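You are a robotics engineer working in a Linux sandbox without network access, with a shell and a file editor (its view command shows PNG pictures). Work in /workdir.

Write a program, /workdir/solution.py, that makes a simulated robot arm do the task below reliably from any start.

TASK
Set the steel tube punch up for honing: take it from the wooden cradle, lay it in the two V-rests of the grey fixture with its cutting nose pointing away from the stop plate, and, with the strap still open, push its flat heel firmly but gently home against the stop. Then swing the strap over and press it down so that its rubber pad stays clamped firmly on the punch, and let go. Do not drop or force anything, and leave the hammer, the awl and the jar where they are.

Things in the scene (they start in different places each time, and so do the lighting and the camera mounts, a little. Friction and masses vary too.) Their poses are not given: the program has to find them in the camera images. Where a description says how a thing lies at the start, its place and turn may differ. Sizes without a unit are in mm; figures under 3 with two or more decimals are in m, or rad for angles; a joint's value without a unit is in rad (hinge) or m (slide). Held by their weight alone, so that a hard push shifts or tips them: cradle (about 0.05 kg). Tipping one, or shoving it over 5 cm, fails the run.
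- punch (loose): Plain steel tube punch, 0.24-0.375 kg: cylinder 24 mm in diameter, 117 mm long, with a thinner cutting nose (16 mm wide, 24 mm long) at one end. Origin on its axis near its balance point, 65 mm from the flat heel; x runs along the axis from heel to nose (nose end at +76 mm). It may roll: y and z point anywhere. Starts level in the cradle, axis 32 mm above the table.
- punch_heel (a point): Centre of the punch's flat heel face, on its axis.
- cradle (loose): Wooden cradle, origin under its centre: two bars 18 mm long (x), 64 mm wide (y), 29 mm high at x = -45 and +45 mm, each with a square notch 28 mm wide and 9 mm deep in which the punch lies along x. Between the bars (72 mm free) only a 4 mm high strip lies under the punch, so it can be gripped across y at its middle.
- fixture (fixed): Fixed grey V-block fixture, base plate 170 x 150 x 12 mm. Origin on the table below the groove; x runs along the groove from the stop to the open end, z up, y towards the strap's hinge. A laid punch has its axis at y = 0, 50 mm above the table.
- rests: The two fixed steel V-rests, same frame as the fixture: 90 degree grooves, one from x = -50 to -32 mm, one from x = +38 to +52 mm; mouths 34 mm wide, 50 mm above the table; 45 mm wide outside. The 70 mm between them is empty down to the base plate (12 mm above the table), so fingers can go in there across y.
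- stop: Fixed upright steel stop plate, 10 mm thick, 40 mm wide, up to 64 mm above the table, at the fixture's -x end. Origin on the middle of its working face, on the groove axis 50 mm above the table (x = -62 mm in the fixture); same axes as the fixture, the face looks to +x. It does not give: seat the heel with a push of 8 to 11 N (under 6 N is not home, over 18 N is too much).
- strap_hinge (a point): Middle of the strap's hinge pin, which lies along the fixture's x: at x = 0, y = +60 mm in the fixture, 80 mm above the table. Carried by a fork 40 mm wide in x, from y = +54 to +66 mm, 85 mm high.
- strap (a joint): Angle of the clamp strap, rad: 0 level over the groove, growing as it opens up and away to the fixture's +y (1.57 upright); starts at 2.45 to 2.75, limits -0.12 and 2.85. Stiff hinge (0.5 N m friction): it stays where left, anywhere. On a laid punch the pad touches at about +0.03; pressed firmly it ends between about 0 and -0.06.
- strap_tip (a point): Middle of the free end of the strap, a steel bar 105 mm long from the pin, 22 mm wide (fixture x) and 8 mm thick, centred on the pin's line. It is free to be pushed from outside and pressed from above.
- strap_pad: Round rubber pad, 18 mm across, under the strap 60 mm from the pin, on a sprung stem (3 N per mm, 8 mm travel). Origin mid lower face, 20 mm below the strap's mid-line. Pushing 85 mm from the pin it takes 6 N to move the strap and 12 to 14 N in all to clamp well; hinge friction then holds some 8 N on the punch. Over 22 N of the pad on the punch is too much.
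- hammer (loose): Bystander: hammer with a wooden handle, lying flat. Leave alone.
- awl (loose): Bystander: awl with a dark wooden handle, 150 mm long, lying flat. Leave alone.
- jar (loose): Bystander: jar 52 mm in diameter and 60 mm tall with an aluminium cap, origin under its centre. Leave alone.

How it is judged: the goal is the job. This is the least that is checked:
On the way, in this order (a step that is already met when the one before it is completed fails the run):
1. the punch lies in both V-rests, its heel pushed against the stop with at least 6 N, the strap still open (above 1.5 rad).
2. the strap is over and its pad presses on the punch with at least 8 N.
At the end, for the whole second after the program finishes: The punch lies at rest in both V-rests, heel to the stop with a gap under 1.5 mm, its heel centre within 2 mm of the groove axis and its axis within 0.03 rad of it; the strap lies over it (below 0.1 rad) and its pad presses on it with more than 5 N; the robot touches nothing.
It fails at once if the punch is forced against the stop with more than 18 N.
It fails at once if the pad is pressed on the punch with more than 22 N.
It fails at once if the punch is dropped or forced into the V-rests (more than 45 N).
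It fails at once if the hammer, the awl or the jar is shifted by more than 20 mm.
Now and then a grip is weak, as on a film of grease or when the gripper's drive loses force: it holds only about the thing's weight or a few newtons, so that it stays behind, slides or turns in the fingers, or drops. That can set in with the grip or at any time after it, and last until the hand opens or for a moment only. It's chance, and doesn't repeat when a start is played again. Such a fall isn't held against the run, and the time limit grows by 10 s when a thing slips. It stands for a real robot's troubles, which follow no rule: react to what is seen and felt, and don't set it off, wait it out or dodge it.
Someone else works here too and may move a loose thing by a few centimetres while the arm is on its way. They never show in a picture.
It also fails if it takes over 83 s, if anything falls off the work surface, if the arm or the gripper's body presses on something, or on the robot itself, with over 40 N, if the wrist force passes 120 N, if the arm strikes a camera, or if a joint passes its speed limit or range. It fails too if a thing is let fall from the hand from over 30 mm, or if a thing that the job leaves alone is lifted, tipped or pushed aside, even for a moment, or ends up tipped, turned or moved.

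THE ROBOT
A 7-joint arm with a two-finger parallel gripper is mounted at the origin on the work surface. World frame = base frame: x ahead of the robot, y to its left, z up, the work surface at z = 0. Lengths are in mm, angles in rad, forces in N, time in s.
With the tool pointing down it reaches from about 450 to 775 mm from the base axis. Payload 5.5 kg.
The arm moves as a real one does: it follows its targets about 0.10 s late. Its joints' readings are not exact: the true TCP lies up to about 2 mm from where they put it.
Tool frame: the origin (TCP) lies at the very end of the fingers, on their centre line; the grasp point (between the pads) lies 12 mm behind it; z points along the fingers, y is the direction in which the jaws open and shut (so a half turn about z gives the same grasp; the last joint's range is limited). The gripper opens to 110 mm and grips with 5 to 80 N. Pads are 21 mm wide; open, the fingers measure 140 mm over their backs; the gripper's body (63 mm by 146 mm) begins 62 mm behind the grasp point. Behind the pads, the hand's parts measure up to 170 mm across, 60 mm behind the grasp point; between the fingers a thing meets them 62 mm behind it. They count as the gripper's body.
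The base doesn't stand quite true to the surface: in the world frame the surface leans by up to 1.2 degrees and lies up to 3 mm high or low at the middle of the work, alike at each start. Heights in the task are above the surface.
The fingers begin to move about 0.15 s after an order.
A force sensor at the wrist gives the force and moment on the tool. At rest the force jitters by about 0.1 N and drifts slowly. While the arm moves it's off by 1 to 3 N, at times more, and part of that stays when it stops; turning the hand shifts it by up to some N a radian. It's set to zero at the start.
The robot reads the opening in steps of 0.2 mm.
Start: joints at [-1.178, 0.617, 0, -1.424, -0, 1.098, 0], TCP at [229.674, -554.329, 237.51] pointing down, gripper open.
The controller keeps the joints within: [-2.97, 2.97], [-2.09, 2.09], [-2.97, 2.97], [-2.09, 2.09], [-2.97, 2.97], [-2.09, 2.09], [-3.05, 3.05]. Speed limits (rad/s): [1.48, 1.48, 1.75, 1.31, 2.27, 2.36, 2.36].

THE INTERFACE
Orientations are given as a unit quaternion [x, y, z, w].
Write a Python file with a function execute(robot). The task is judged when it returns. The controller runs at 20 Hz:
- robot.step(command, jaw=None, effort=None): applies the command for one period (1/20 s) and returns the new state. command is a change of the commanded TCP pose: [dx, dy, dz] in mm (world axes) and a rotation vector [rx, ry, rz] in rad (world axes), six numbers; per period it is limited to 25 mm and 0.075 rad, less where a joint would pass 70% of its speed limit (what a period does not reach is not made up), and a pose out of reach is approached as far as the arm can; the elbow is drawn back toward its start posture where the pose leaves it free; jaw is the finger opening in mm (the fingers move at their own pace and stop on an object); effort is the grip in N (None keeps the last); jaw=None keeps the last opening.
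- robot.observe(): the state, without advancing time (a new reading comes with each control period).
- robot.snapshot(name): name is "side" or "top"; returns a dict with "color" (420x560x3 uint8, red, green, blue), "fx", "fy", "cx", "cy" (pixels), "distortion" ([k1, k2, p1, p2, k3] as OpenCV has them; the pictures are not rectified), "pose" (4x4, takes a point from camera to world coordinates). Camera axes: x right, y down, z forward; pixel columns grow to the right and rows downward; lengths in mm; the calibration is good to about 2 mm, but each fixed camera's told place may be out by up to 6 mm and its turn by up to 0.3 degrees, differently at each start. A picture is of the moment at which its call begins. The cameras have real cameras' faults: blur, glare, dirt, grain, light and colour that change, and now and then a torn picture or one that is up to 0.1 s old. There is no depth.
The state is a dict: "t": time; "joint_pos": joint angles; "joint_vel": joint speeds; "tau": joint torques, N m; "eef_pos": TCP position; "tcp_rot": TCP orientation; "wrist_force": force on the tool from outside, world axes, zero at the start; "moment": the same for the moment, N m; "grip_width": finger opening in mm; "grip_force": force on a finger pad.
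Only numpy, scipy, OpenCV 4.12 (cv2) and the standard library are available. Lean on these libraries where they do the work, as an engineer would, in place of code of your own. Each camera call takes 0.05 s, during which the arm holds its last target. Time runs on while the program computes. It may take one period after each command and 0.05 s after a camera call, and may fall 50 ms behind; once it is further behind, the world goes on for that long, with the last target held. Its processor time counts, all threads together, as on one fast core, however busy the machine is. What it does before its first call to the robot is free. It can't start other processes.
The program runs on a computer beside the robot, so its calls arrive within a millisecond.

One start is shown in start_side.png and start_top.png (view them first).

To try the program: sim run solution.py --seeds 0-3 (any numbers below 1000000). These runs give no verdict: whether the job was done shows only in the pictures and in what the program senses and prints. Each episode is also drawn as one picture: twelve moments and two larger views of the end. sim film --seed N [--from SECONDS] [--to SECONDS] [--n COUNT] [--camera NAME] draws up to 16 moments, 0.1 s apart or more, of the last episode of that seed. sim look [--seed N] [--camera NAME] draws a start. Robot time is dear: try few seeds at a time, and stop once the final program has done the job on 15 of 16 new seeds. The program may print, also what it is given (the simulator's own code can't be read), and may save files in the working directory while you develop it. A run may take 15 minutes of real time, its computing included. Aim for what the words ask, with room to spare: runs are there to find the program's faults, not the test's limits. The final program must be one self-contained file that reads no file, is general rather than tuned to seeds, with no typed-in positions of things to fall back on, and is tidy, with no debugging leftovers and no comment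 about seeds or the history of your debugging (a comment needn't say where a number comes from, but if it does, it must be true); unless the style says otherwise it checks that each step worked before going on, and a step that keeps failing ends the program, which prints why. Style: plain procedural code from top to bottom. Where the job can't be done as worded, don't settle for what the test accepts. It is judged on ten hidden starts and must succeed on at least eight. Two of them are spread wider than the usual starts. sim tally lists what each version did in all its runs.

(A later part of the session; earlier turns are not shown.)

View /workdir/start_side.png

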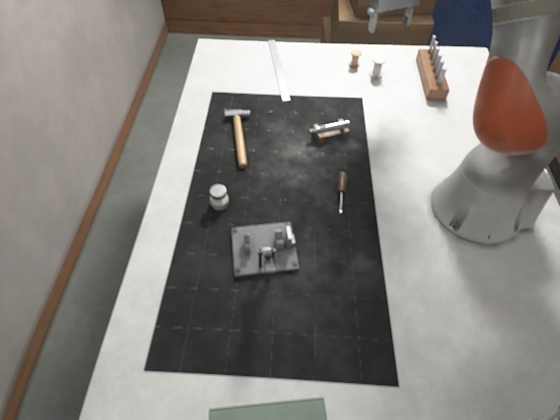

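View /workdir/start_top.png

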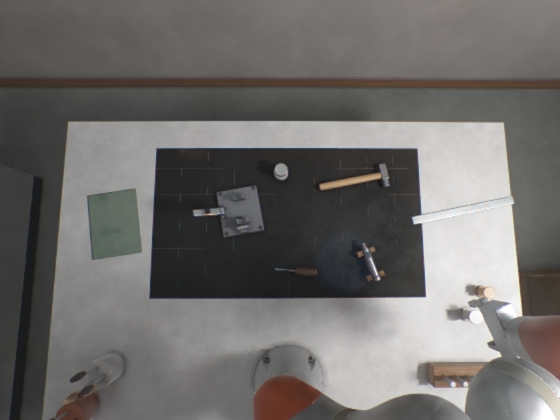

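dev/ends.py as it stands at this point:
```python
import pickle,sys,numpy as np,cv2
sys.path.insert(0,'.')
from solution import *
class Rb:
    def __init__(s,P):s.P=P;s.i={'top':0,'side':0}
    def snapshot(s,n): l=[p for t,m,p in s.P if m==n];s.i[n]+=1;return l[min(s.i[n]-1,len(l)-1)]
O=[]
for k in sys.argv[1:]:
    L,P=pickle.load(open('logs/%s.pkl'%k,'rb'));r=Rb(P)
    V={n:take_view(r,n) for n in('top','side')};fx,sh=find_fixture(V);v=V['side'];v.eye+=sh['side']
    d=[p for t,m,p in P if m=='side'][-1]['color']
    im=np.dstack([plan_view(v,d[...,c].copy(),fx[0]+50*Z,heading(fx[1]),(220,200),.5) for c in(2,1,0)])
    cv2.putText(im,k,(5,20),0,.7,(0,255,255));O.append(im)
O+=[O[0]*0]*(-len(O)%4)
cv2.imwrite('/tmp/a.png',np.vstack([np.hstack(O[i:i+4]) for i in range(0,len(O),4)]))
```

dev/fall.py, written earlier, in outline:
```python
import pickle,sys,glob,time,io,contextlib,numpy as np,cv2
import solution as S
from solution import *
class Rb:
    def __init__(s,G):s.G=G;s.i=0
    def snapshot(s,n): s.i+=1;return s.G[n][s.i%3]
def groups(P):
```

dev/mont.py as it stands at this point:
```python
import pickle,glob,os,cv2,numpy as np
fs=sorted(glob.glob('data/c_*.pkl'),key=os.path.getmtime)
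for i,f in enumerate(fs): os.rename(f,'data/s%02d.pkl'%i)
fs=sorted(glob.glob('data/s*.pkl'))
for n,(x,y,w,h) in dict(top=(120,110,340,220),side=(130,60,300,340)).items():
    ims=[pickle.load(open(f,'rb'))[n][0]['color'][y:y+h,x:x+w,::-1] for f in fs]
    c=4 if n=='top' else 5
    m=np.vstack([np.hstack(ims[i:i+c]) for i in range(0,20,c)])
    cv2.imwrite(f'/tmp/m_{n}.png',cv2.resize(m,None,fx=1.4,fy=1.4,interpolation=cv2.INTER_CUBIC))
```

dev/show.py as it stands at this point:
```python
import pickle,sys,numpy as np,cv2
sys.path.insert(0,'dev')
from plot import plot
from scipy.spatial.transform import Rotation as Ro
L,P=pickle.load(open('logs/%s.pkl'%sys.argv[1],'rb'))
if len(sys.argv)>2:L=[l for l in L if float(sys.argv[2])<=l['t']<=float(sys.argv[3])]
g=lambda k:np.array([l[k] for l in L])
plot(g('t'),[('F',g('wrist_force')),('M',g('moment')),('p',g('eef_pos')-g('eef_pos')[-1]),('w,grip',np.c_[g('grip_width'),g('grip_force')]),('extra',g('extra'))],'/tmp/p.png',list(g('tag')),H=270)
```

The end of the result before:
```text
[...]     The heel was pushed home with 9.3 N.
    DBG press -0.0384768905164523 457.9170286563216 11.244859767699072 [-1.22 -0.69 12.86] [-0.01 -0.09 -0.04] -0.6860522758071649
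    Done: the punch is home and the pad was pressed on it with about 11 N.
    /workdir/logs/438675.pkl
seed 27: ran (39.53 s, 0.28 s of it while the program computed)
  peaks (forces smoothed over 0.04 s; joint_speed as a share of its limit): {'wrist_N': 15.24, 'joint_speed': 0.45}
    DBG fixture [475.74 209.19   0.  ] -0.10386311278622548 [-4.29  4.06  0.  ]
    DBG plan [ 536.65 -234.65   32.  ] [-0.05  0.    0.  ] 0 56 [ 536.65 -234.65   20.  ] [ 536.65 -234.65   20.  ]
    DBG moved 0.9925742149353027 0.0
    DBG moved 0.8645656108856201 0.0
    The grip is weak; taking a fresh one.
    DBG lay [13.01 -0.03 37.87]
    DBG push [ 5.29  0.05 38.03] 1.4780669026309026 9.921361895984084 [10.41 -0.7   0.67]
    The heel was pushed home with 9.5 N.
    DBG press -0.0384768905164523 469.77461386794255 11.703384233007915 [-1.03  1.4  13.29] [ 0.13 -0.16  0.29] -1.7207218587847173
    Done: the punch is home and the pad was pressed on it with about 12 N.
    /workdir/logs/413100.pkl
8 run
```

```bash
cd /workdir; python3 dev/ends.py 440301 422844 434542 434131 406887 424863 424285 409712 438675 413100 421854 435793 | grep -v DBG; python3 dev/show.py 424285 6 18; cp /tmp/p.png /tmp/p1.png; python3 dev/show.py 413100
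```

View /tmp/a.png

View /tmp/p1.png

View /tmp/p.png

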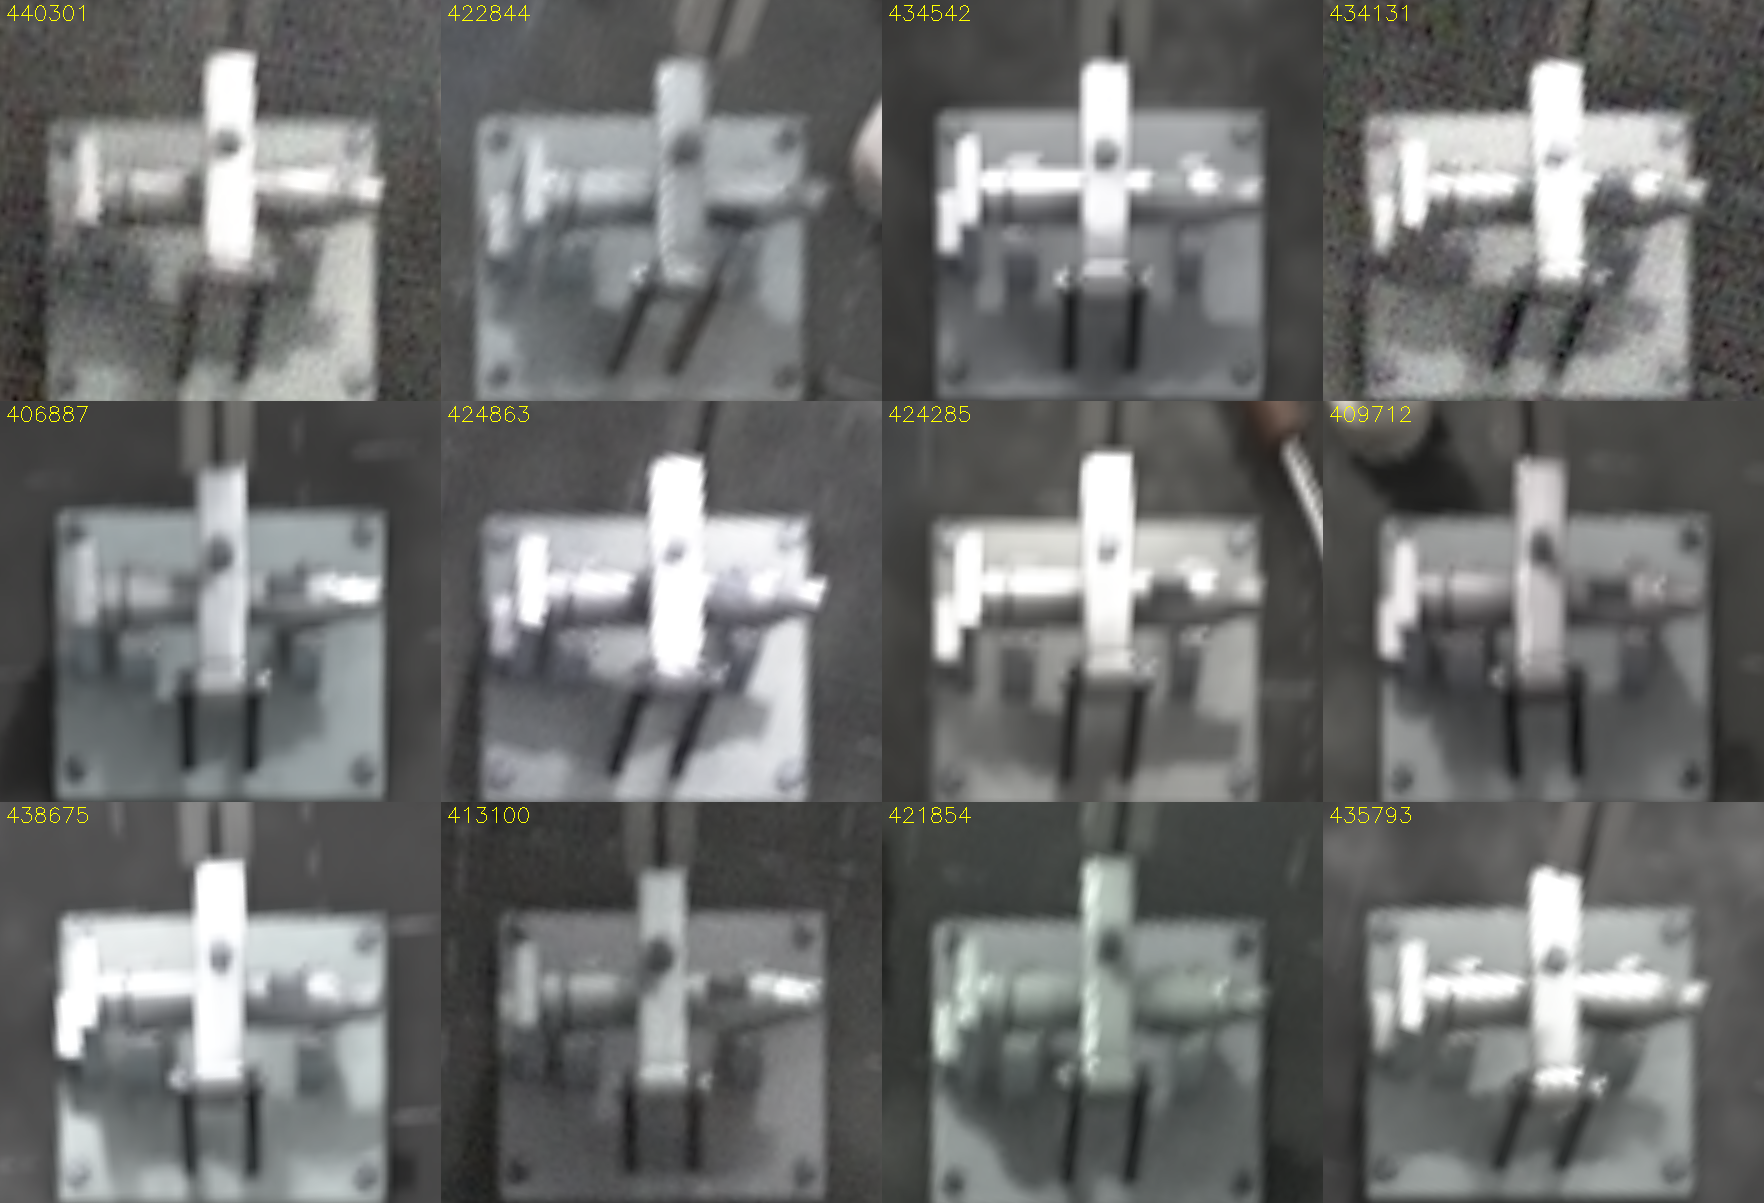

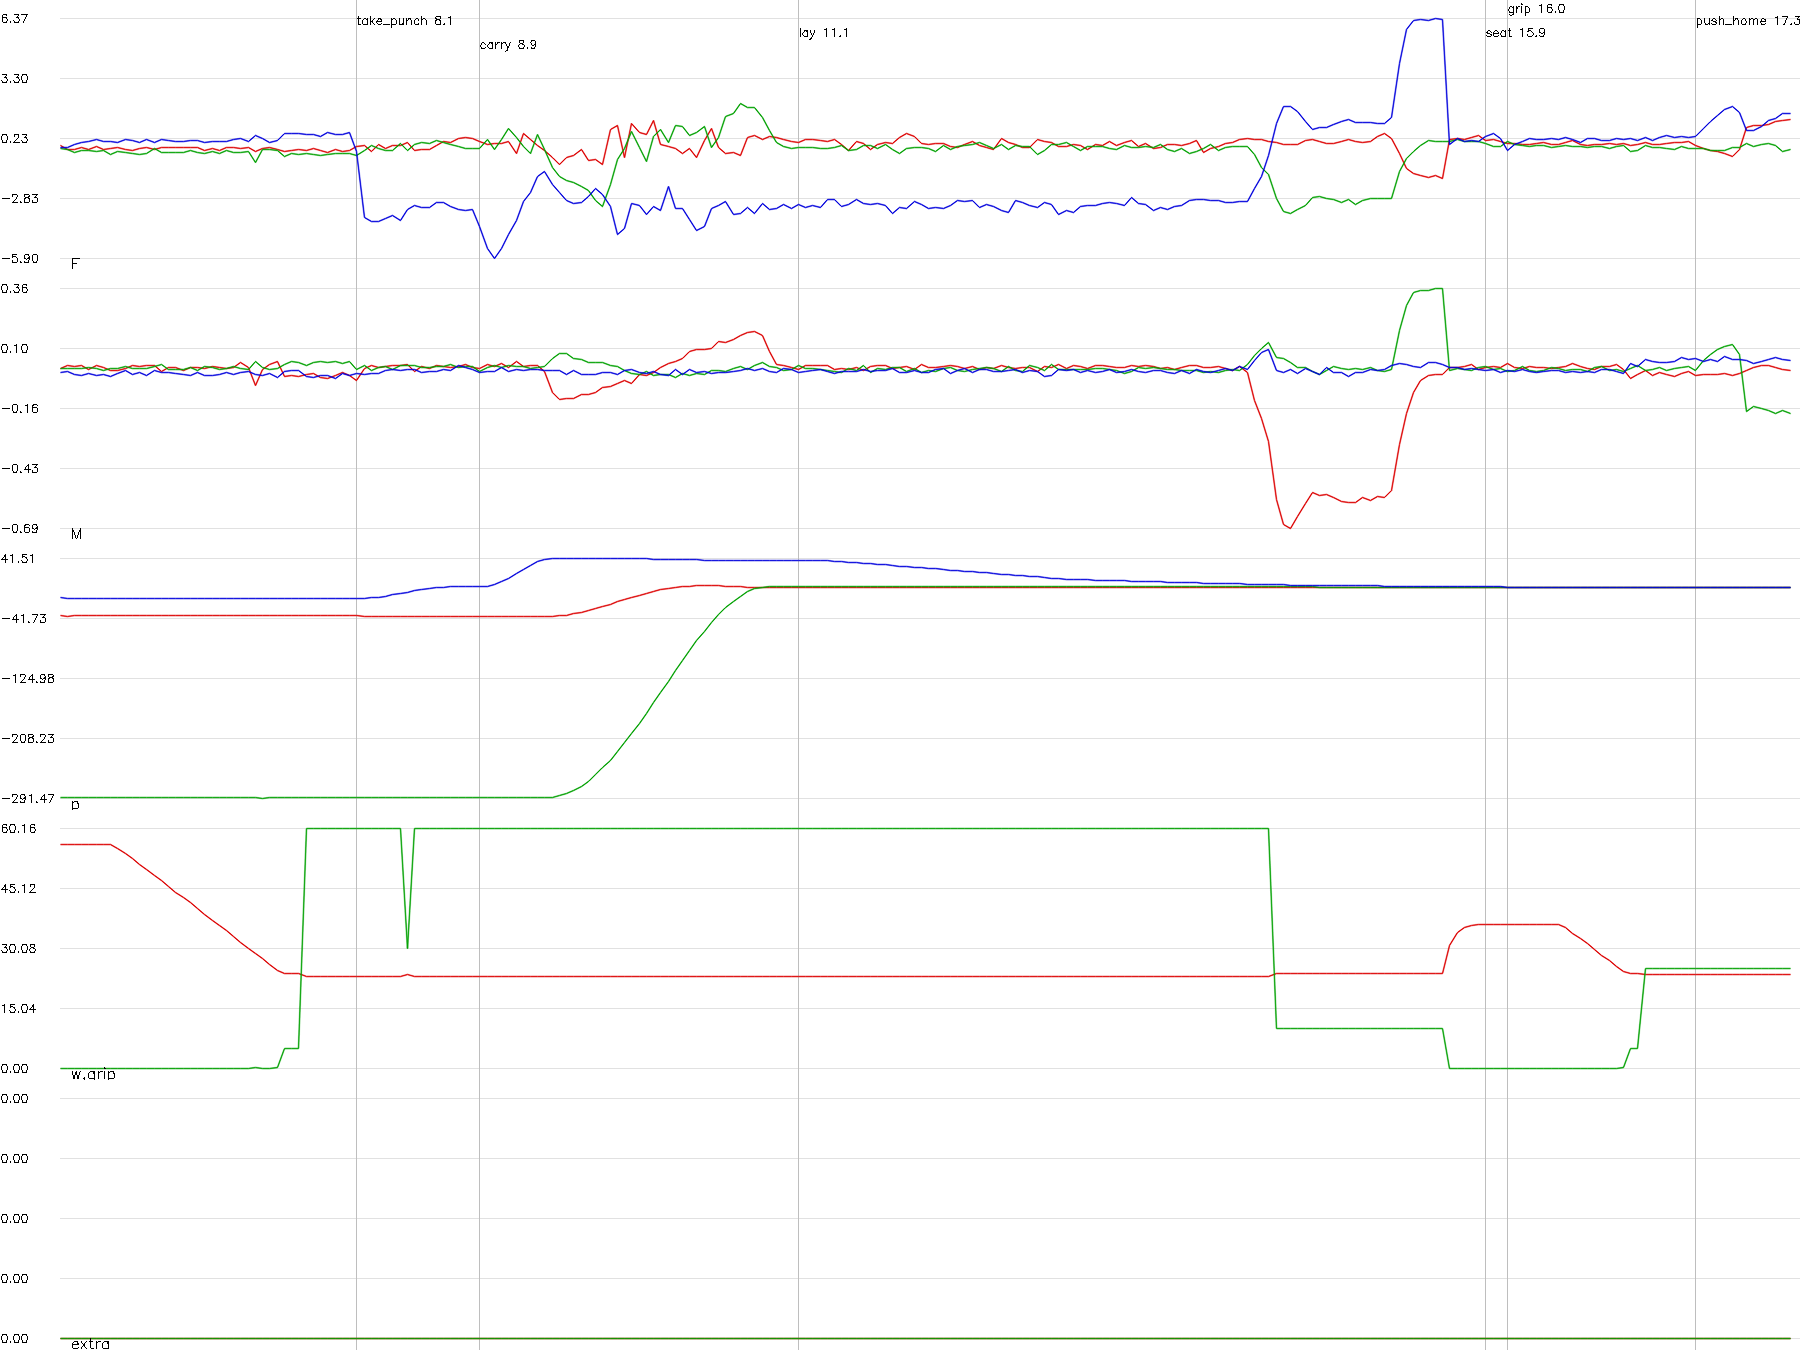

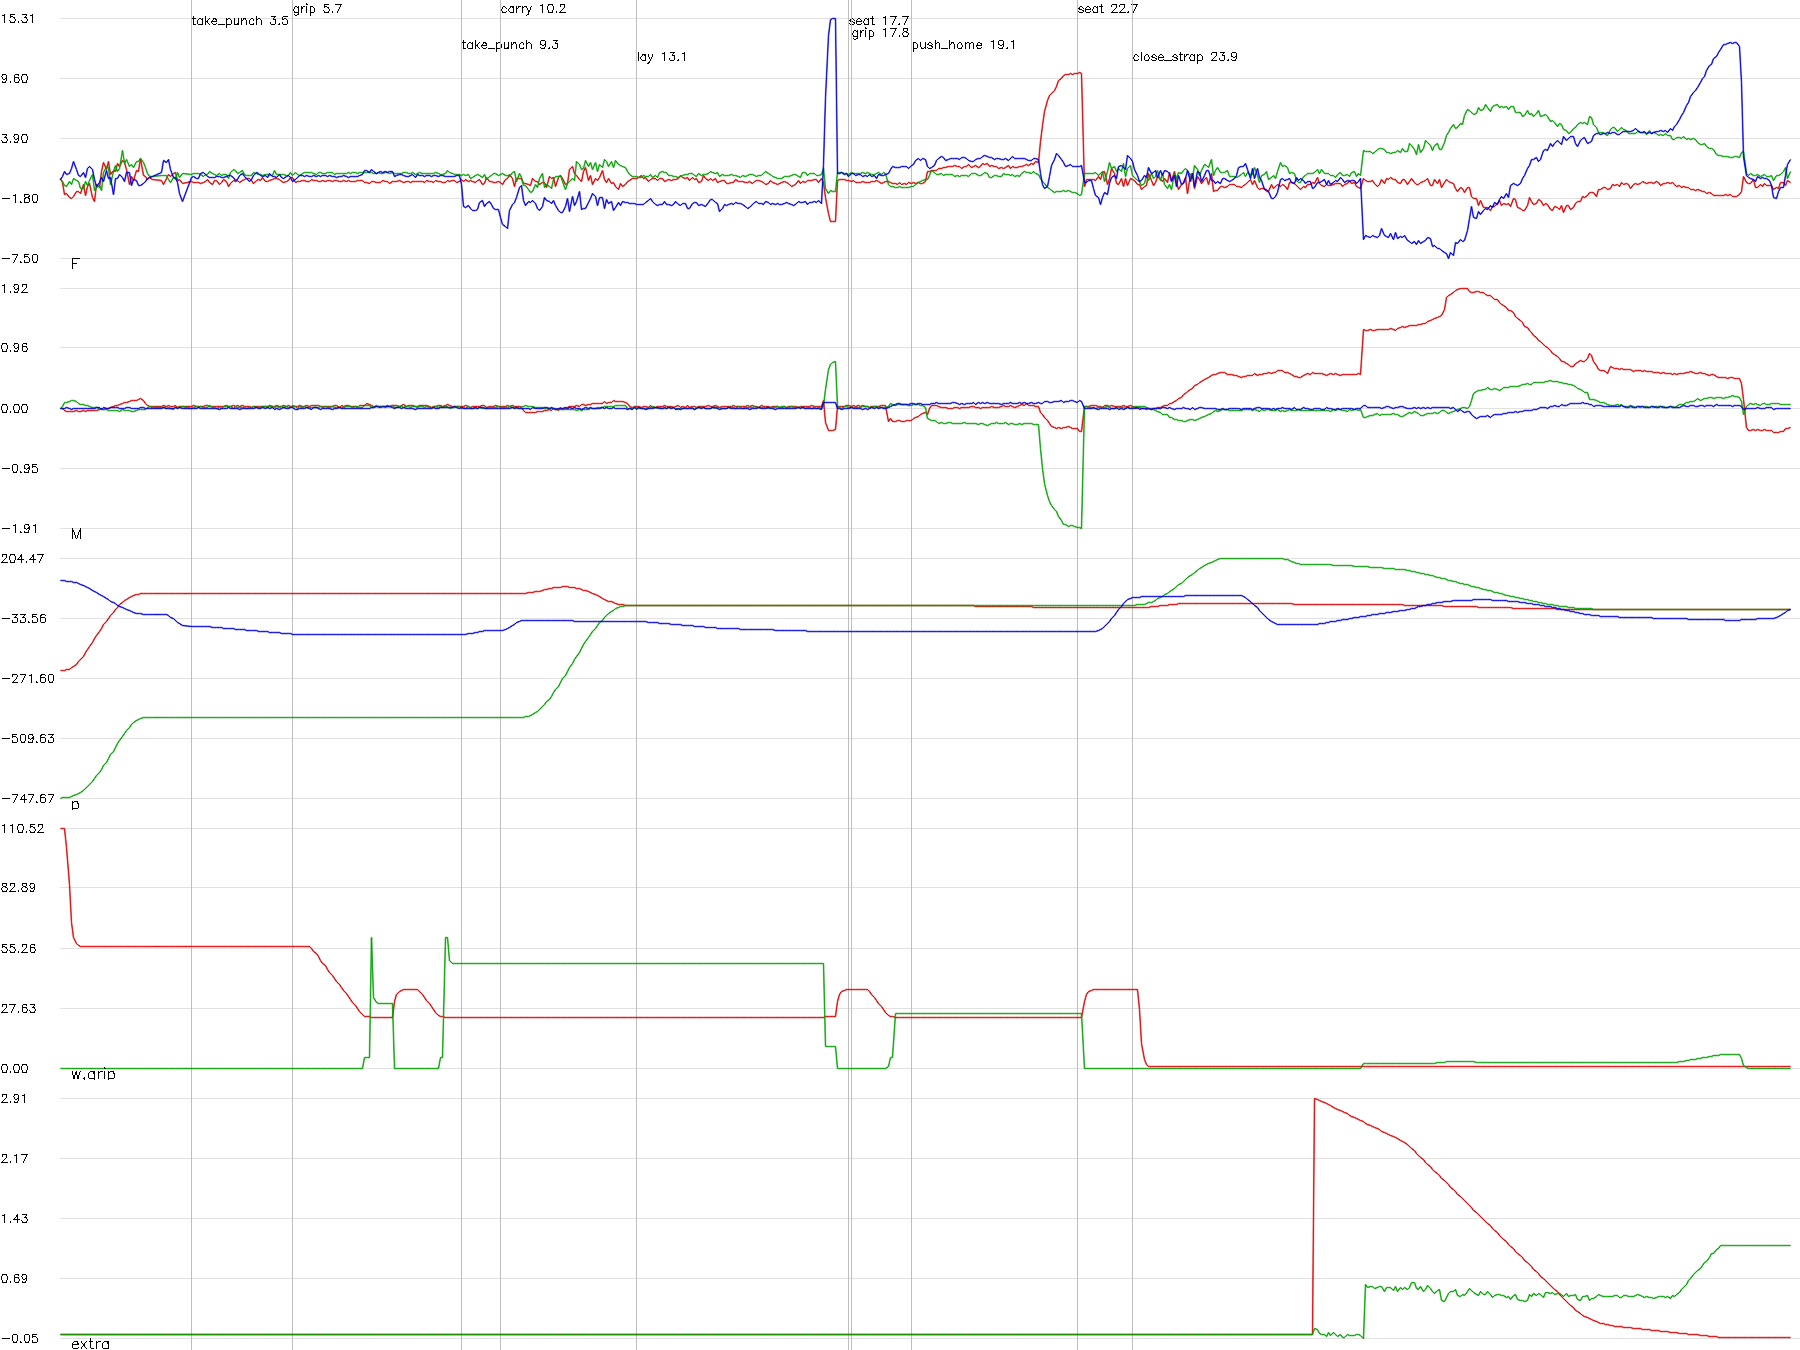

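```bash
cd /workdir; cat > dev/marg.py <<'E'
import sys;sys.path[:0]=['.','dev']
from fall import *
G=[]
for f in sorted(glob.glob('data/s*.pkl')): G.append((f,pickle.load(open(f,'rb'))))
for k in '434542 434131 406887 424863 424285 409712 438675 413100'.split(): G.append((k,groups(pickle.load(open('logs/%s.pkl'%k,'rb'))[1])[0][1]))
for f,g in G:
    with contextlib.redirect_stdout(io.StringIO()): sc=survey(Rb(g))
    r=[]
    for n,st in (('top',[-63,-61,-59,-57,-24,-12,0,12,24,62,65,68,71,74]),('top',[-63,-61,-59,-57,62,65,68,71,74])):
        v=sc.views[n];im=without_highlights(v,v.bright,level_pose(sc.cradle,32));b=[]
        for fl in(0,np.pi):
            pose=(sc.punch[0],sc.punch[1]*turn(Z,fl));P,N=punch_outline(v,pose,np.array(st))
            b.append(max(edge_contrast(v,im,pose,P+[s,a,0],N) for s in range(-16,6) for a in(-3,-2,-1,0,1,2,3)))
        r.append(b[0]/b[1])
    # width of the two ends
    v=sc.views['top'];im=without_highlights(v,v.bright,level_pose(sc.cradle,32))
    w=[(sample(v,im,from_frame(sc.punch,list(product(xs,range(-17,18),[0])))).mean()-im.min())/np.ptp(im)*35 for xs in(range(-62,-57),range(69,74))]
    print(f,np.array(r),np.array(w),round(heading(sc.punch[1]),2))
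for pl in [(700,260,-.45),(660,240,-.3),(634,208,.27),(574,219,-.26),(720,60,-.4),(440,40,.5),(450,280,.5)]:
    fx=level_pose(np.array(pl,float));A=np.arange(2.92,-.1,-.028);Ps=[strap_hand_pose(fx,a) for a in A];e=strap_hand_pose(fx,2.92,24)
    W=[np.linalg.norm(p-R.apply(284*Z)-SHOULDER) for p,R,_ in Ps]
    print(pl,'reach',round(min(W)),round(max(W)),'entry',round(np.linalg.norm(at_height(e[0],185)-e[1].apply(284*Z)-SHOULDER)),'slant',round((fx[1].inv()*e[1]).apply(Z)[0],2),'rate',round(max((a[1]*b[1].inv()).magnitude() for a,b in zip(Ps,Ps[1:])),3),round(max(np.linalg.norm(a[0]-b[0]) for a,b in zip(Ps,Ps[1:])),1))
E
python3 dev/marg.py
```

```text
data/s00.pkl [1.5 1.5] [25.51 12.13] -0.11
data/s01.pkl [1.22 1.27] [20.53 15.17] -0.07
data/s02.pkl [1.28 1.35] [21.17 18.06] -0.43
data/s03.pkl [1.18 1.19] [20.71 18.29] -0.43
data/s04.pkl [1.2  1.22] [20.92 13.46] -0.06
data/s05.pkl [1.13 1.18] [19.39 18.82] -0.59
data/s06.pkl [1.28 1.33] [24.19 18.43] 0.09
data/s07.pkl [1.14 1.18] [20.58 21.57] -0.59
data/s08.pkl [1.37 1.53] [21.2  12.63] 0.44
data/s09.pkl [1.18 1.16] [21.43 20.05] -0.15
data/s10.pkl [1.4  1.57] [25.05 15.34] 0.47
data/s11.pkl [1.47 1.52] [28.9  13.74] -0.05
data/s12.pkl [1.27 1.3 ] [21.07 14.75] -0.8
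data/s13.pkl [1.29 1.36] [24.04 17.45] -0.35
data/s14.pkl [1.43 1.54] [20.5  11.91] 0.75
data/s15.pkl [1.43 1.59] [23.7  14.35] -0.48
data/s16.pkl [1.34 1.47] [23.69 15.91] 0.68
data/s17.pkl [1.51 1.68] [25.88 15.6 ] 0.24
data/s18.pkl [1.39 1.43] [21.54 18.02] 0.11
data/s19.pkl [1.33 1.43] [22.38 16.93] 0.07
434542 [1.17 1.21] [19.67 18.37] 0.18
434131 [1.33 1.34] [25.4  14.95] -0.29
406887 [1.31 1.41] [22.47 16.19] -0.0
424863 [1.23 1.25] [19.51 14.71] 0.1
424285 [1.26 1.26] [23.47 19.24] -0.48
409712 [1.28 1.36] [22.09 17.04] -0.16
438675 [1.24 1.27] [20.16 16.46] -0.73
413100 [1.18 1.25] [21.18 19.33] -0.05
(700, 260, -0.45) reach 684 848 entry 864 slant 0.72 rate 0.031 13.6
(660, 240, -0.3) reach 651 774 entry 780 slant 0.72 rate 0.032 7.2
(634, 208, 0.27) reach 668 728 entry 743 slant -0.0 rate 0.012 3.3
(574, 219, -0.26) reach 566 773 entry 777 slant 0.26 rate 0.012 3.2
(720, 60, -0.4) reach 685 773 entry 770 slant 0.63 rate 0.026 6.2
(440, 40, 0.5) reach 411 485 entry 429 slant -0.0 rate 0.012 3.3
(450, 280, 0.5) reach 531 604 entry 622 slant 0.0 rate 0.012 3.3
```

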